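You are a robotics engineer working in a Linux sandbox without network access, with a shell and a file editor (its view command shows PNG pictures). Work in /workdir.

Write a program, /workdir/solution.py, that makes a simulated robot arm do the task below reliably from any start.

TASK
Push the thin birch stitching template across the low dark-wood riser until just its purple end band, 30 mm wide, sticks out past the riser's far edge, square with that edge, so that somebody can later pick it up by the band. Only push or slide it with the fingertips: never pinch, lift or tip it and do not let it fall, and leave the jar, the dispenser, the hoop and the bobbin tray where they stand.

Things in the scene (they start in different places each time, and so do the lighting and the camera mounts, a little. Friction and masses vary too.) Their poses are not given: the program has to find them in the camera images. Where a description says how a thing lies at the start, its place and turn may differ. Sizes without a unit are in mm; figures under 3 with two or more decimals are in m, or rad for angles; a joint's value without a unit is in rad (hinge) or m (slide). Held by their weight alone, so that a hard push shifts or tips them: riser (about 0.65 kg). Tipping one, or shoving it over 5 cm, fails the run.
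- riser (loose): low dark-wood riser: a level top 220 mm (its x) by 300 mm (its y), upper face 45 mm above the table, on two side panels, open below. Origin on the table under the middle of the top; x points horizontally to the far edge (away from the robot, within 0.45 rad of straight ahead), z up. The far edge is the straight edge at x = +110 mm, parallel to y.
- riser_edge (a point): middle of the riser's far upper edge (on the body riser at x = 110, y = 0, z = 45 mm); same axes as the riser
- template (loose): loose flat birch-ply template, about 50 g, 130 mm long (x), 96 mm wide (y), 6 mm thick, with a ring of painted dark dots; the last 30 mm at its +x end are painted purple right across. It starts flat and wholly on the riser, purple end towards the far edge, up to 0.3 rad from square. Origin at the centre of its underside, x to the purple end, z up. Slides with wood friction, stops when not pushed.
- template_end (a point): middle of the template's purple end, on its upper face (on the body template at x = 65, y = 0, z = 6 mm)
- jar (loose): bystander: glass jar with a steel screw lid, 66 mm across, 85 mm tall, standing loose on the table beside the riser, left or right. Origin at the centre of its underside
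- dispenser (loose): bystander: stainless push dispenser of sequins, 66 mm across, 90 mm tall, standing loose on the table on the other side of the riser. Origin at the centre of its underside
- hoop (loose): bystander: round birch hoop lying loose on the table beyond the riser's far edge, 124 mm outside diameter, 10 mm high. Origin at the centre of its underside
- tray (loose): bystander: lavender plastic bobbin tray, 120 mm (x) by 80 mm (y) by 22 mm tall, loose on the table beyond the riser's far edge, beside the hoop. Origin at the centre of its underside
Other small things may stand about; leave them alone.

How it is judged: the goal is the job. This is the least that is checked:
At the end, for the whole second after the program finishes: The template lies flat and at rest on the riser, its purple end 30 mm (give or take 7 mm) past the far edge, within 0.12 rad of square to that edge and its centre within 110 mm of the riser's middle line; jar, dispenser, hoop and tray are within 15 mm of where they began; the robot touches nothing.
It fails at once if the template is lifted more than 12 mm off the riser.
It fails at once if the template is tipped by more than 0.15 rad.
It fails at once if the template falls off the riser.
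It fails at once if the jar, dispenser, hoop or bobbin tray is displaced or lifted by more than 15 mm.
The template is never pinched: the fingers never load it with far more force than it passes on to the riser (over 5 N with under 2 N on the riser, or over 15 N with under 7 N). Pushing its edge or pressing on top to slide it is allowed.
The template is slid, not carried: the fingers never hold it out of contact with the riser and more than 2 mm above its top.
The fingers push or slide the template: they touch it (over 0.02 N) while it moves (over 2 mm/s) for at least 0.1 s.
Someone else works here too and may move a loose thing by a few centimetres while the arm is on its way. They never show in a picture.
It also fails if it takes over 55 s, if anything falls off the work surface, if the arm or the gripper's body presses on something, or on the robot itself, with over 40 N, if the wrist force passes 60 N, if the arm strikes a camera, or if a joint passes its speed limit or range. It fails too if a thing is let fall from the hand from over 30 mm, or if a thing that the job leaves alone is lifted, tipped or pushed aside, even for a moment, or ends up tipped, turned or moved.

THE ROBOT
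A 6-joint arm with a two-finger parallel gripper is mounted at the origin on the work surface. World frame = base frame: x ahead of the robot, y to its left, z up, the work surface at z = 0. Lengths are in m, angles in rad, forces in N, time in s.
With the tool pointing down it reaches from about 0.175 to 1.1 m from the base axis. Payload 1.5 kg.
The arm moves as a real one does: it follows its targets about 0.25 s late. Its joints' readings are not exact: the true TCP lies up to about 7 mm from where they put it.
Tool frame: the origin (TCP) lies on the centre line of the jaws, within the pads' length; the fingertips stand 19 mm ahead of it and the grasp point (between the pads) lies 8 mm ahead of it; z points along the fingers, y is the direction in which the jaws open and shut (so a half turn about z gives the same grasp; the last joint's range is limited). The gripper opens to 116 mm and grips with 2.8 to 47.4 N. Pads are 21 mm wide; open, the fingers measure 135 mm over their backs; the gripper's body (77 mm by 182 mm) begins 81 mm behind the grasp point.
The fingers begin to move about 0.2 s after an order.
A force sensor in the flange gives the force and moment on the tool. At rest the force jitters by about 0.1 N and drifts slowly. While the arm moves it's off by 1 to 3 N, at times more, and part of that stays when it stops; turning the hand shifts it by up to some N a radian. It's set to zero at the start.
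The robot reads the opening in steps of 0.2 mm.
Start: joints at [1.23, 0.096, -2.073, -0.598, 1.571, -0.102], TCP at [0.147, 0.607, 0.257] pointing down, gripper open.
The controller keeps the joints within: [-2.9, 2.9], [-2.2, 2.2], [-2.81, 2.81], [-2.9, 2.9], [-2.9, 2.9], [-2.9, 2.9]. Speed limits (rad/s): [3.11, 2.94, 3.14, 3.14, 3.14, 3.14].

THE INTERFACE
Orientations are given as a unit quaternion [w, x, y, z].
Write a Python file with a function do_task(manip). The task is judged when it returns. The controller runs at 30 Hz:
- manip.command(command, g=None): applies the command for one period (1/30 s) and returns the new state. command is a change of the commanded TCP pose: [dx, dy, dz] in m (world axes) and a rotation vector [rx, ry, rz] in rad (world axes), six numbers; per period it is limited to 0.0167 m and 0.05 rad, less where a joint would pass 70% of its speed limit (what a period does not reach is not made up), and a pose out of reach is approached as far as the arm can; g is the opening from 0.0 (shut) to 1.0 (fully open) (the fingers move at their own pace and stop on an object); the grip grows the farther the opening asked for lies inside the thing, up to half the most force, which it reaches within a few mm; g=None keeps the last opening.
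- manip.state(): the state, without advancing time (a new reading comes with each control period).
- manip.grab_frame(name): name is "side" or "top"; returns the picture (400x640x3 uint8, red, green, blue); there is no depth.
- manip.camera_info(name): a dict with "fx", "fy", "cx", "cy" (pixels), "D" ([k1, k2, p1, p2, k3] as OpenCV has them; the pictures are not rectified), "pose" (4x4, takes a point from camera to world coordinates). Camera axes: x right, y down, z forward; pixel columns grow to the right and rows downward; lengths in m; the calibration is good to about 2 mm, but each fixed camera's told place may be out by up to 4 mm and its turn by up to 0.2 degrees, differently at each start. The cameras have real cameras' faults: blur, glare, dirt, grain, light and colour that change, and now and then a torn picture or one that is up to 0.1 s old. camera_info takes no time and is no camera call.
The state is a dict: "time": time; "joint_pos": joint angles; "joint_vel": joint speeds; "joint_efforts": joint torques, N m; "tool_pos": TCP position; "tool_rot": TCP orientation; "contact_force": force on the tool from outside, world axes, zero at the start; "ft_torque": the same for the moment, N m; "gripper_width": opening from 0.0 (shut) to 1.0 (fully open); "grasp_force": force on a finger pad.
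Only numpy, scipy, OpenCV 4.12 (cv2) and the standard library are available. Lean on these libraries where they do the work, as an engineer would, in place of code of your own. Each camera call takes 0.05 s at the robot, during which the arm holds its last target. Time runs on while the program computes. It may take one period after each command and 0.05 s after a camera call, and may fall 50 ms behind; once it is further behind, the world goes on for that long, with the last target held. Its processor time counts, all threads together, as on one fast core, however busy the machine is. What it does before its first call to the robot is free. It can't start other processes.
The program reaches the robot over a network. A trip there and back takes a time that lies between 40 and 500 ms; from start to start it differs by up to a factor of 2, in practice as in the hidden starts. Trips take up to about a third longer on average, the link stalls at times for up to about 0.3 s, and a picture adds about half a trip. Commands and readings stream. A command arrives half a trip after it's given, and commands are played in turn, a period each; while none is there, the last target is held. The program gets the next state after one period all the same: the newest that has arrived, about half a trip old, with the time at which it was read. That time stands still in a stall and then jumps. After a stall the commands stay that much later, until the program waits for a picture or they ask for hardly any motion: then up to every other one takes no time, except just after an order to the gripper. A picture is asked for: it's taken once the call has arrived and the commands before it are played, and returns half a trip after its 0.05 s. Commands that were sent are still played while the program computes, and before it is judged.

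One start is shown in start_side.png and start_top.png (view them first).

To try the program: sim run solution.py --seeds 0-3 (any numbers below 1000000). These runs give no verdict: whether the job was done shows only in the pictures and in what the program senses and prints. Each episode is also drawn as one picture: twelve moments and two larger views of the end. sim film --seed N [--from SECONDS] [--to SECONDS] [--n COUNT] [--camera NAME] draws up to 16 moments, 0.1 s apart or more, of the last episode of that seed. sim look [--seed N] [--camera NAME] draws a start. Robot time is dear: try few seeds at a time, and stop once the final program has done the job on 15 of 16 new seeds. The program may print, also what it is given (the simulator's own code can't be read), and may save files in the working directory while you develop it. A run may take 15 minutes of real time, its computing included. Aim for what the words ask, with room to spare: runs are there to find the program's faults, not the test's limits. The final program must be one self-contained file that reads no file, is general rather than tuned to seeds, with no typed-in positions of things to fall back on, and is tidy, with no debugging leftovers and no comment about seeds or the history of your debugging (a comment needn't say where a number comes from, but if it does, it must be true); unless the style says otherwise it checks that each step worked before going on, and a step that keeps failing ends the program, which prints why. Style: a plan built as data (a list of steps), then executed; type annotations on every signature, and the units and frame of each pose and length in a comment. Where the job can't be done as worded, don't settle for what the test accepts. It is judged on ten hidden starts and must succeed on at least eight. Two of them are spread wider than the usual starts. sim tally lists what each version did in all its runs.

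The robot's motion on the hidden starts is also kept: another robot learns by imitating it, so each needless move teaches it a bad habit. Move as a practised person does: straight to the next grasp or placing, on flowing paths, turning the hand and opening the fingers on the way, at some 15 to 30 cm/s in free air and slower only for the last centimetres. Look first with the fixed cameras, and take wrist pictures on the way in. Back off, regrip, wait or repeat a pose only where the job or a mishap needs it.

View /workdir/start_side.png

View /workdir/start_top.png

```bash
cd /workdir; ls -la; sim --help; sim run --help; sim look --help; sim film --help; python3 -V; nproc
```

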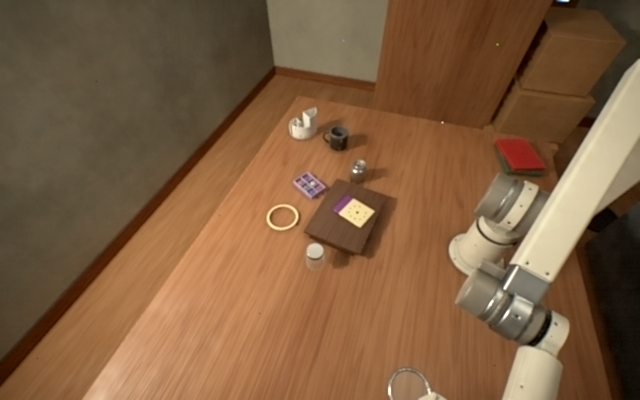

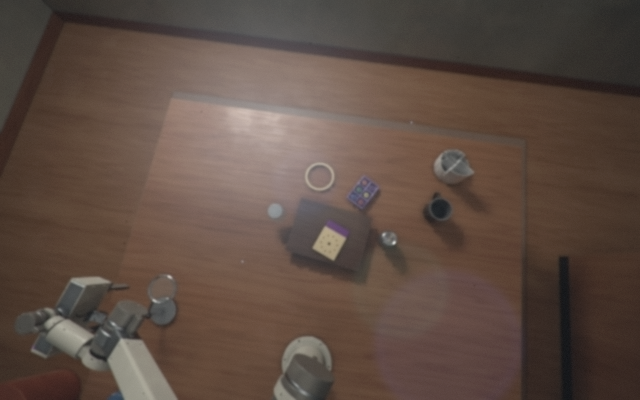

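```text
total 568
drwxr-xr-x  3 agent agent   4096 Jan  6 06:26 .
drwxr-xr-x 23 root  root    4096 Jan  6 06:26 ..
drwxr-xr-x  2 agent agent   4096 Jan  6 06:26 pics
-rw-r--r--  1 agent agent 280928 Jan  1  1970 start_side.png
-rw-r--r--  1 agent agent 285042 Jan  1  1970 start_top.png
usage: sim [-h] {run,look,film,tally} ...

positional arguments:
  {run,look,film,tally}

options:
  -h, --help            show this help message and exit
usage: sim run [-h] [--seeds SEEDS] [--film] program

positional arguments:
  program

options:
  -h, --help     show this help message and exit
  --seeds SEEDS
  --film
usage: sim look [-h] [--seed SEED] [--camera CAMERA]

options:
  -h, --help       show this help message and exit
  --seed SEED
  --camera CAMERA
usage: sim film [-h] [--seed SEED] [--from START] [--to STOP] [--n N]
                [--camera CAMERA]

options:
  -h, --help       show this help message and exit
  --seed SEED
  --from START
  --to STOP
  --n N
  --camera CAMERA
Python 3.13.15
4
```

```bash
cd /workdir; sim look --seed 1; sim look --seed 2 --camera top; ls pics; sim tally; python3 -c "import matplotlib; print('mpl')"; python3 -c "import cv2,scipy,numpy;print(cv2.__version__,scipy.__version__,numpy.__version__)"
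```

```text
picture: /workdir/pics/look_1.png
picture: /workdir/pics/look_2.png
look_1.png
look_2.png
no runs yet
4.12.0 1.16.1 2.3.5
Traceback (most recent call last):
  File "<string>", line 1, in <module>
    import matplotlib; print('mpl')
    ^^^^^^^^^^^^^^^^^
ModuleNotFoundError: No module named 'matplotlib'
```

View /workdir/pics/look_1.png

View /workdir/pics/look_2.png

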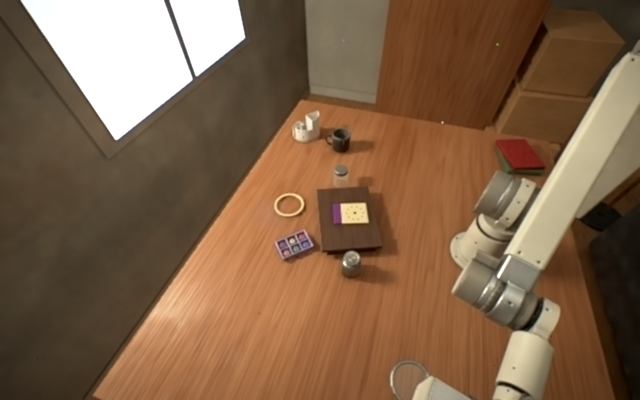

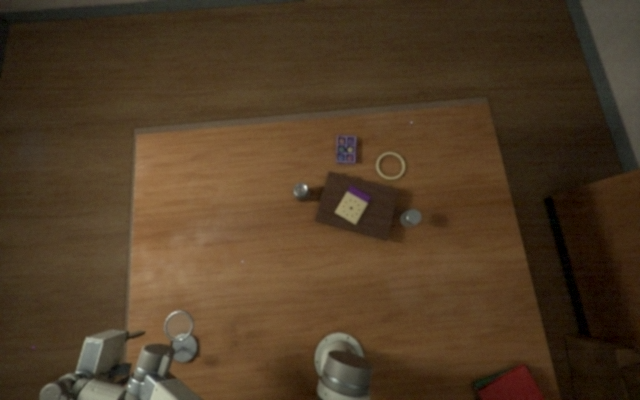

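```bash
cd /workdir; mkdir -p data; cat > cap.py <<'E'
import numpy as np, pickle, os, time
def do_task(manip):
    d={'state':manip.state()}
    print(d['state'])
    for c in('side','top'):
        d[c+'_info']=manip.camera_info(c); d[c]=[]
    for i in range(3):
        for c in('side','top'):
            d[c].append(manip.grab_frame(c)); print(manip.state()['time'],end=' ')
    print(d['side_info'],d['top_info'])
    n=len(os.listdir('/workdir/data'))
    pickle.dump(d,open(f'/workdir/data/c{n:02d}_{int(abs(d["top_info"]["pose"][0][3])*1e6)}.pkl','wb'))
E
time sim run cap.py --seeds 0-3; ls data
```

```text
seed 0: ran (2.82 s)
  peaks (forces smoothed over 0.04 s; joint_speed as a share of its limit): {'wrist_N': 0.02, 'joint_speed': 0.0}
  printed:
    {'time': 0.0, 'joint_pos': array([ 1.23049788,  0.09601203, -2.07382838, -0.59747472,  1.5708018 ,
           -0.10250583]), 'joint_vel': array([ 0.00033863, -0.00027078, -0.00109173, -0.00030435, -0.00067195,
           -0.00036084]), 'joint_efforts': array([ 5.60783165e-03, -2.84447926e+01,  2.08704546e+01, -2.38194860e+00,
           -5.02148325e-03,  4.21355674e-03]), 'tool_pos': array([0.14710663, 0.60698376, 0.25668692]), 'tool_rot': array([ 4.17153919e-04,  7.85988926e-01,  6.18240077e-01, -6.64615661e-04]), 'contact_force': array([0., 0., 0.]), 'ft_torque': array([-6.07075705e-05, -8.54174912e-04,  5.16699287e-04]), 'grasp_force': 0.0, 'gripper_width': 1.0006033442509914}
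    0.1917 0.4417 0.6917 0.95 1.2 1.45 {'fx': 291.4111111111111, 'fy': 291.23333333333335, 'cx': 320.6222222222222, 'cy': 203.5888888888889, 'D': array([0., 0., 0., 0., 0.]), 'pose': array([[-0.93542619, -0.27619882,  0.22066275,  0.35202576],
           [-0.35330945,  0.70874425, -0.61061774,  0.68288741],
           [ 0.01225845, -0.64915006, -0.76056159,  0.9292648 ],
           [ 0.        ,  0.        ,  0.        ,  1.        ]])} {'fx': 290.0888888888889, 'fy': 290.0888888888889, 'cx': 326.87777777777774, 'cy': 200.47777777777776, 'D': array([0., 0., 0., 0., 0.]), 'pose': array([[-0.02344819, -0.97599624,  0.21652143,  0.35499654],
           [-0.99972278,  0.02335345, -0.00299651, -0.01261347],
           [-0.00213195, -0.21653167, -0.97627327,  1.17599457],
           [ 0.        ,  0.        ,  0.        ,  1.        ]])}
seed 1: ran (3.33 s)
  peaks (forces smoothed over 0.04 s; joint_speed as a share of its limit): {'wrist_N': 0.02, 'joint_speed': 0.0}
  printed:
    {'time': 0.0, 'joint_pos': array([ 1.23050058,  0.09601451, -2.07383215, -0.59747741,  1.57080256,
           -0.10249867]), 'joint_vel': array([-3.47574682e-04,  2.12945356e-04, -9.45375379e-04,  6.73442062e-05,
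            1.23754325e-03,  5.04993281e-04]), 'joint_efforts': array([ 7.92511337e-03, -2.84588052e+01,  2.08757435e+01, -2.38036166e+00,
            6.78686865e-03,  9.89026318e-03]), 'tool_pos': array([0.14710437, 0.60698293, 0.25668366]), 'tool_rot': array([ 4.17785525e-04,  7.85990300e-01,  6.18238327e-01, -6.66321660e-04]), 'contact_force': array([0., 0., 0.]), 'ft_torque': array([0.00990037, 0.00659987, 0.00373057]), 'grasp_force': 0.0, 'gripper_width': 1.0006033442509914}
    0.2333 0.5833 0.925 1.2583 1.5917 1.925 {'fx': 291.4111111111111, 'fy': 291.23333333333335, 'cx': 320.6222222222222, 'cy': 203.5888888888889, 'D': array([0., 0., 0., 0., 0.]), 'pose': array([[-0.94733943, -0.235983  ,  0.21647177,  0.3511783 ],
           [-0.31990776,  0.72777613, -0.6066308 ,  0.69776311],
           [-0.01438843, -0.64393628, -0.76494382,  0.94451828],
           [ 0.        ,  0.        ,  0.        ,  1.        ]])} {'fx': 290.0888888888889, 'fy': 290.0888888888889, 'cx': 326.87777777777774, 'cy': 200.47777777777776, 'D': array([0., 0., 0., 0., 0.]), 'pose': array([[-0.03975155, -0.97399895,  0.22303779,  0.3390752 ],
           [-0.99918297,  0.04037694, -0.00175744, -0.00311456],
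           [-0.00729384, -0.22292543, -0.97480821,  1.19929429],
           [ 0.        ,  0.        ,  0.        ,  1.        ]])}
seed 2: ran (2.93 s)
  peaks (forces smoothed over 0.04 s; joint_speed as a share of its limit): {'wrist_N': 0.02, 'joint_speed': 0.0}
  printed:
    {'time': 0.0, 'joint_pos': array([ 1.23050422,  0.0960146 , -2.07383041, -0.59747497,  1.57079962,
           -0.1024965 ]), 'joint_vel': array([-0.00047132, -0.0004066 ,  0.00053302,  0.00046667,  0.00075672,
           -0.00109049]), 'joint_efforts': array([ 5.64621984e-03, -2.84682246e+01,  2.08700370e+01, -2.38216163e+00,
           -4.05185915e-03, -7.75825612e-03]), 'tool_pos': array([0.14710288, 0.60698355, 0.2566842 ]), 'tool_rot': array([ 4.19243030e-04,  7.85989845e-01,  6.18238906e-01, -6.65868973e-04]), 'contact_force': array([0., 0., 0.]), 'ft_torque': array([-0.00015198,  0.00143831,  0.00108462]), 'grasp_force': 0.0, 'gripper_width': 1.0006033442509914}
    0.2 0.4667 0.7417 1.0083 1.275 1.55 {'fx': 291.4111111111111, 'fy': 291.23333333333335, 'cx': 320.6222222222222, 'cy': 203.5888888888889, 'D': array([0., 0., 0., 0., 0.]), 'pose': array([[-0.93638592, -0.26949425,  0.22484276,  0.34767899],
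           [-0.35095583,  0.71280146, -0.60724303,  0.69960573],
           [ 0.00338025, -0.64752369, -0.76203782,  0.96636544],
           [ 0.        ,  0.        ,  0.        ,  1.        ]])} {'fx': 290.0888888888889, 'fy': 290.0888888888889, 'cx': 326.87777777777774, 'cy': 200.47777777777776, 'D': array([0., 0., 0., 0., 0.]), 'pose': array([[-0.10272114, -0.9705447 ,  0.21792513,  0.34858869],
           [-0.99470506,  0.09952108, -0.02563991,  0.01431641],
           [ 0.00319654, -0.21940499, -0.97562863,  1.20393887],
           [ 0.        ,  0.        ,  0.        ,  1.        ]])}
seed 3: ran (2.76 s)
  peaks (forces smoothed over 0.04 s; joint_speed as a share of its limit): {'wrist_N': 0.02, 'joint_speed': 0.0}
  printed:
    {'time': 0.0, 'joint_pos': array([ 1.2305016 ,  0.09601411, -2.07383311, -0.59747528,  1.5708062 ,
           -0.1025001 ]), 'joint_vel': array([-6.34737410e-04,  5.33819269e-04,  1.05889018e-05,  6.64200102e-04,
           -4.05776031e-05, -8.57461297e-04]), 'joint_efforts': array([-3.29754461e-03, -2.84840502e+01,  2.08676296e+01, -2.37017307e+00,
            9.90714836e-04, -1.59324442e-03]), 'tool_pos': array([0.14710267, 0.60698246, 0.25668299]), 'tool_rot': array([ 4.16968869e-04,  7.85989545e-01,  6.18239285e-01, -6.68436054e-04]), 'contact_force': array([0., 0., 0.]), 'ft_torque': array([-0.00779401,  0.00122076,  0.00594157]), 'grasp_force': 0.0, 'gripper_width': 1.0006033442509914}
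    0.175 0.425 0.6667 0.9083 1.15 1.3917 {'fx': 291.4111111111111, 'fy': 291.23333333333335, 'cx': 320.6222222222222, 'cy': 203.5888888888889, 'D': array([0., 0., 0., 0., 0.]), 'pose': array([[-0.93945891, -0.25888831,  0.22448562,  0.33161685],
           [-0.34258269,  0.69556321, -0.63152904,  0.70482452],
           [ 0.00735154, -0.67020047, -0.74214371,  0.92901698],
           [ 0.        ,  0.        ,  0.        ,  1.        ]])} {'fx': 290.0888888888889, 'fy': 290.0888888888889, 'cx': 326.87777777777774, 'cy': 200.47777777777776, 'D': array([0., 0., 0., 0., 0.]), 'pose': array([[ 0.02293737, -0.98154367,  0.18985758,  0.36290262],
           [-0.99971218, -0.02118379,  0.01126084, -0.00180688],
           [-0.0070311 , -0.19006123, -0.98174706,  1.20304911],
           [ 0.        ,  0.        ,  0.        ,  1.        ]])}
4 run
c00_348588.pkl
c01_339075.pkl
c02_362902.pkl
c03_354996.pkl

real	0m8.346s
user	0m0.048s
sys	0m0.016s
```

```bash
cd /workdir; sim run cap.py --seeds 4-15 | grep -E "^seed"; cat > mont.py <<'E'
import pickle,glob,cv2,numpy as np,sys
fs=sorted(glob.glob('data/c*.pkl'))
def proj(info,P):
    T=np.linalg.inv(info['pose']); p=T[:3,:3]@P+T[:3,3]
    return info['fx']*p[0]/p[2]+info['cx'],info['fy']*p[1]/p[2]+info['cy']
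for c in('side','top'):
    t=[]
    for f in fs:
        d=pickle.load(open(f,'rb')); u,v=proj(d[c+'_info'],np.array([.5,0,.045])); u=int(u);v=int(v)
        t.append(cv2.resize(d[c][0][v-70:v+70,u-90:u+90,::-1],None,fx=2.5,fy=2.5,interpolation=cv2.INTER_CUBIC))
    cv2.imwrite(f'pics/m_{c}.png',np.vstack([np.hstack(t[i:i+4]) for i in range(0,16,4)]))
E
python3 mont.py
```

View /workdir/pics/m_side.png

View /workdir/pics/m_top.png

```text
seed 4: ran (3.23 s)
seed 5: ran (2.88 s)
seed 6: ran (3.71 s)
seed 7: ran (3.42 s)
seed 8: ran (3.44 s)
seed 9: ran (3.59 s)
seed 10: ran (3.15 s)
seed 11: ran (2.98 s)
seed 12: ran (3.75 s)
seed 13: ran (2.98 s)
seed 14: ran (2.84 s)
seed 15: ran (2.82 s)
```

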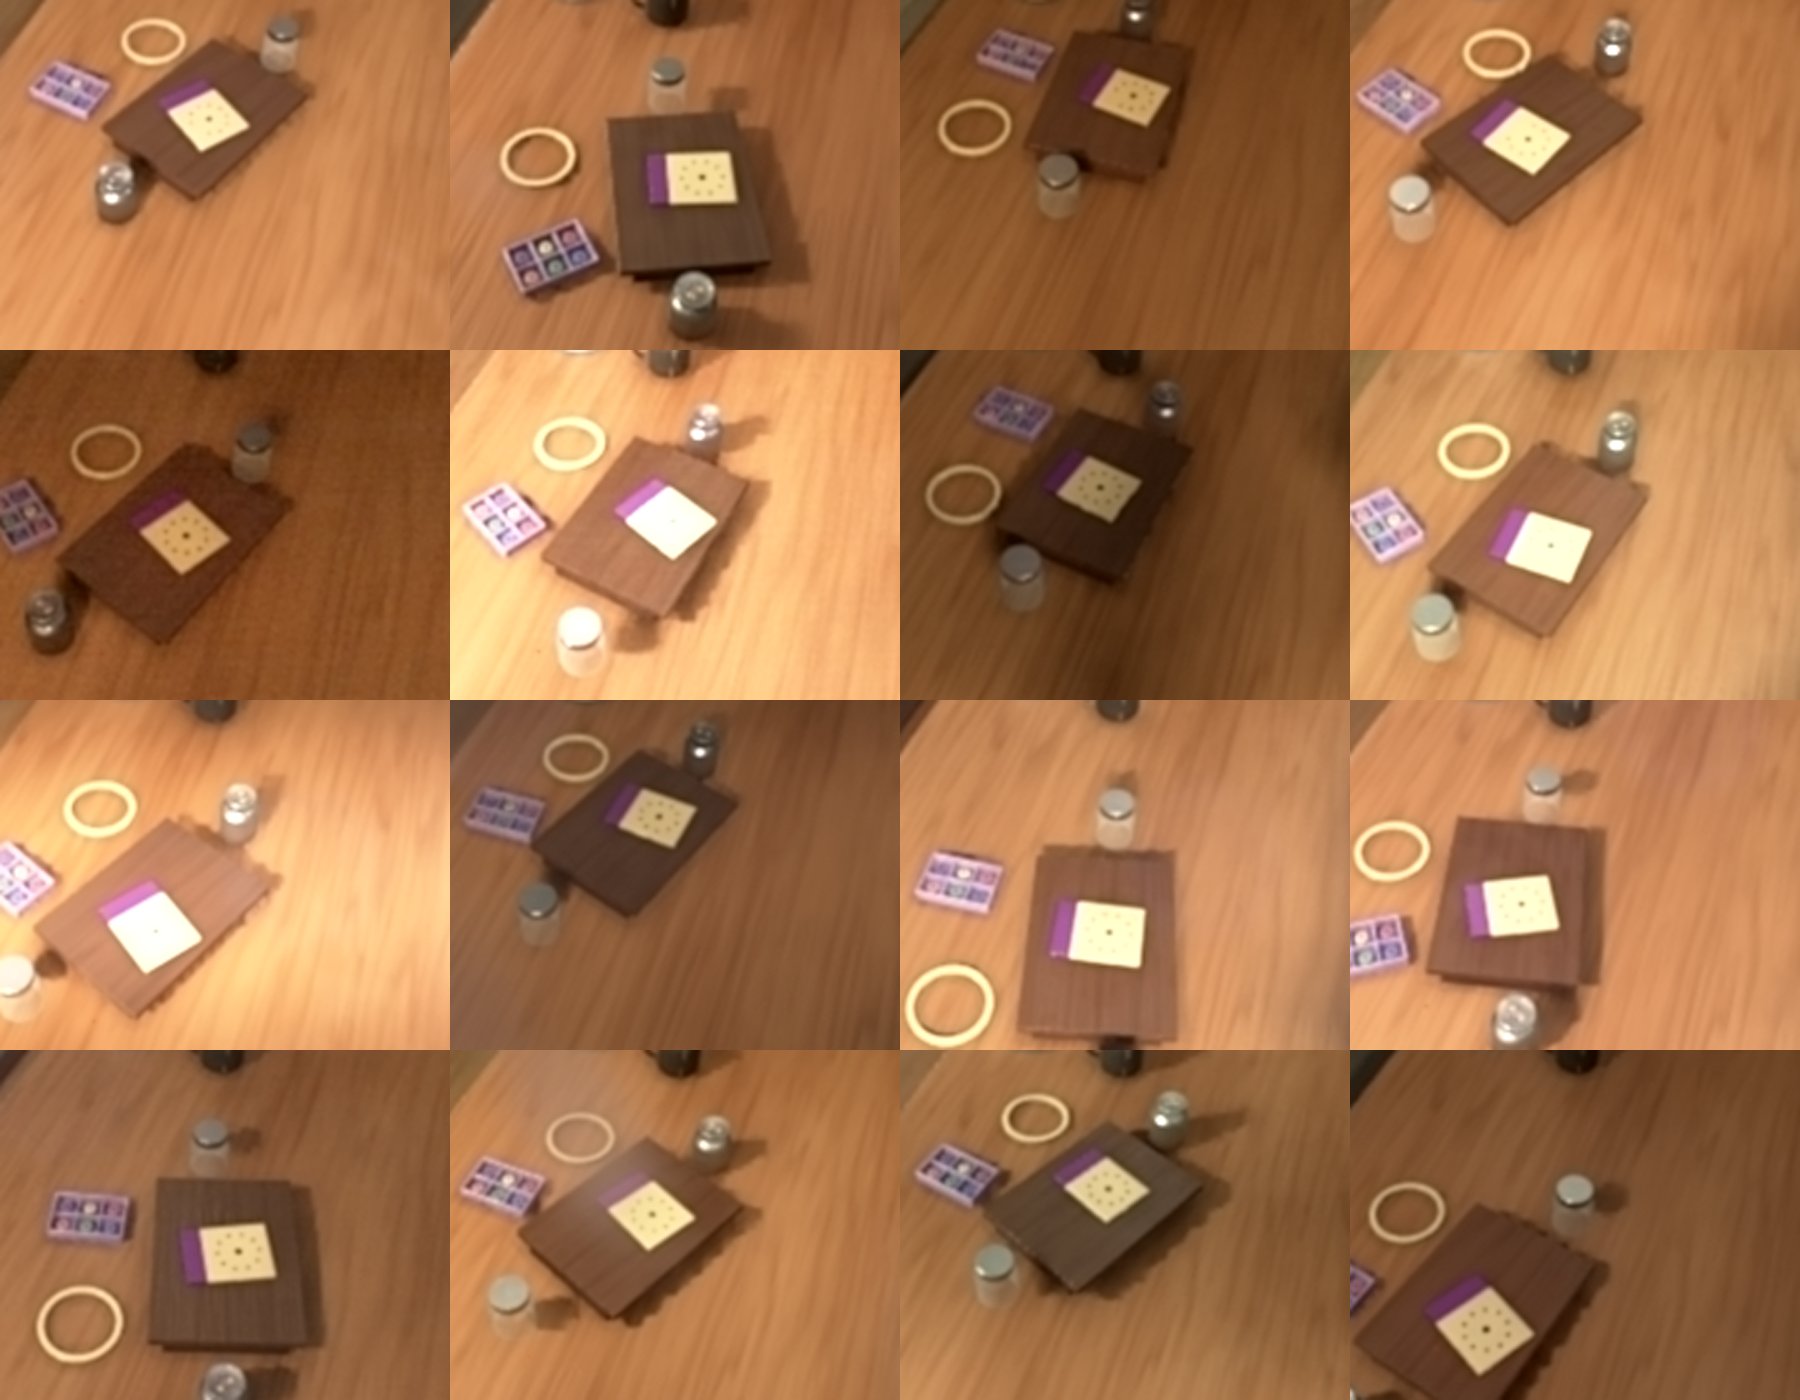

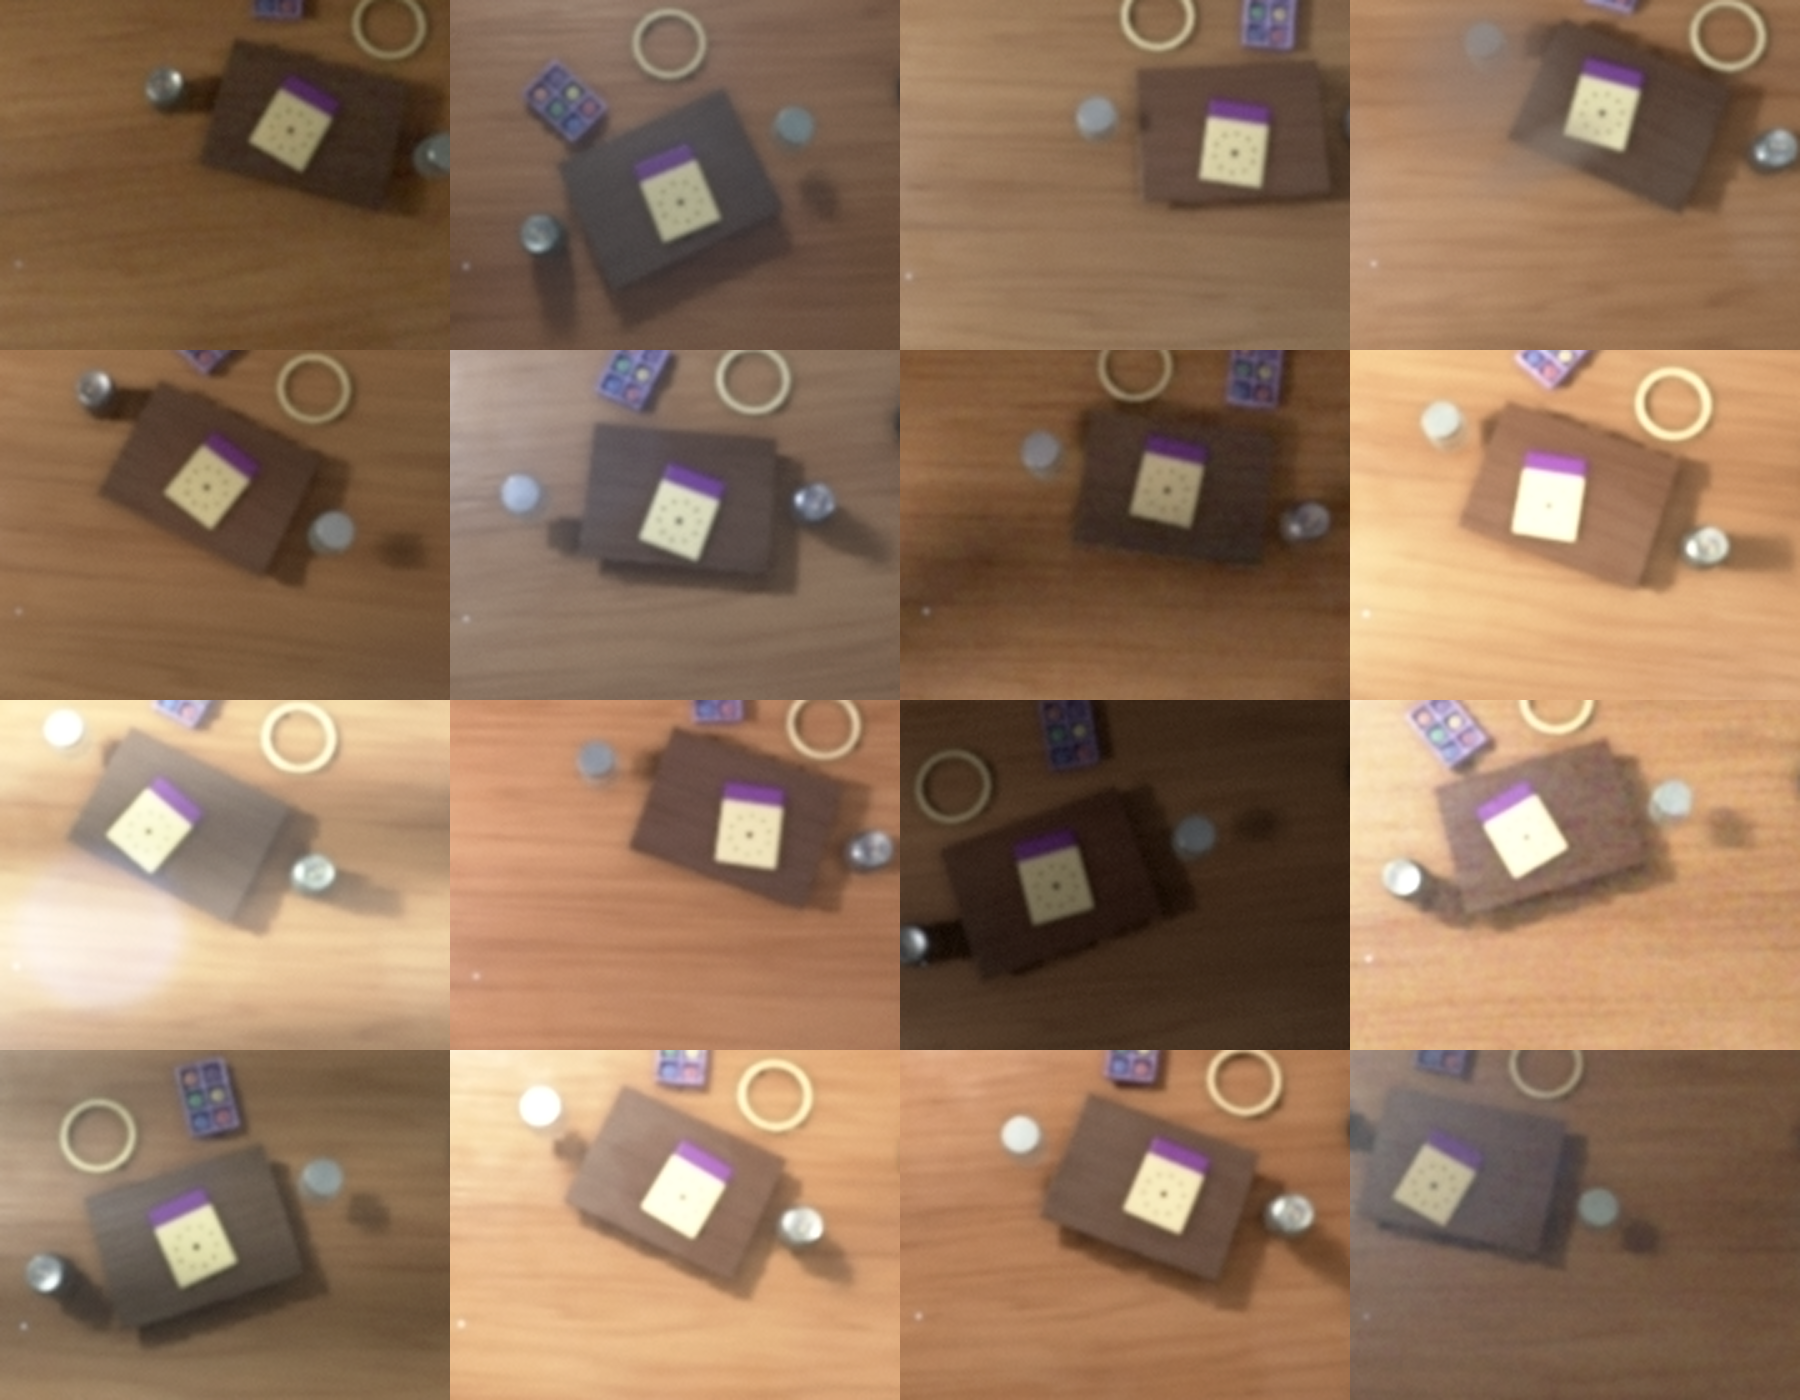

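```bash
cd /workdir; cat > rect.py <<'E'
import pickle,glob,cv2,numpy as np,sys
fs=sorted(glob.glob('data/c*.pkl'))
def rect(im,info,z,x0,x1,y0,y1,s):
    X,Y=np.meshgrid(np.arange(x1,x0,-s),np.arange(y1,y0,-s),indexing='ij')
    T=np.linalg.inv(info['pose']); p=np.stack([X,Y,X*0+z],-1)@T[:3,:3].T+T[:3,3]
    return cv2.remap(im,(info['fx']*p[...,0]/p[...,2]+info['cx']).astype('f4'),(info['fy']*p[...,1]/p[...,2]+info['cy']).astype('f4'),cv2.INTER_CUBIC)
for k in range(2):
    t=[]
    for f in fs[k*8:k*8+8]:
        d=pickle.load(open(f,'rb'))
        for c in('side','top'):
            r=rect(d[c][0],d[c+'_info'],.045,.35,.8,-.3,.3,.00125).astype('f4')
            r=np.clip(r/np.median(r)*110,0,255).astype('u1')
            t.append(r[:360,:480,::-1])
    cv2.imwrite(f'pics/r_{k}.png',np.vstack([np.hstack(t[i:i+4]) for i in range(0,16,4)]))
E
python3 rect.py
```

View /workdir/pics/r_0.png

View /workdir/pics/r_1.png

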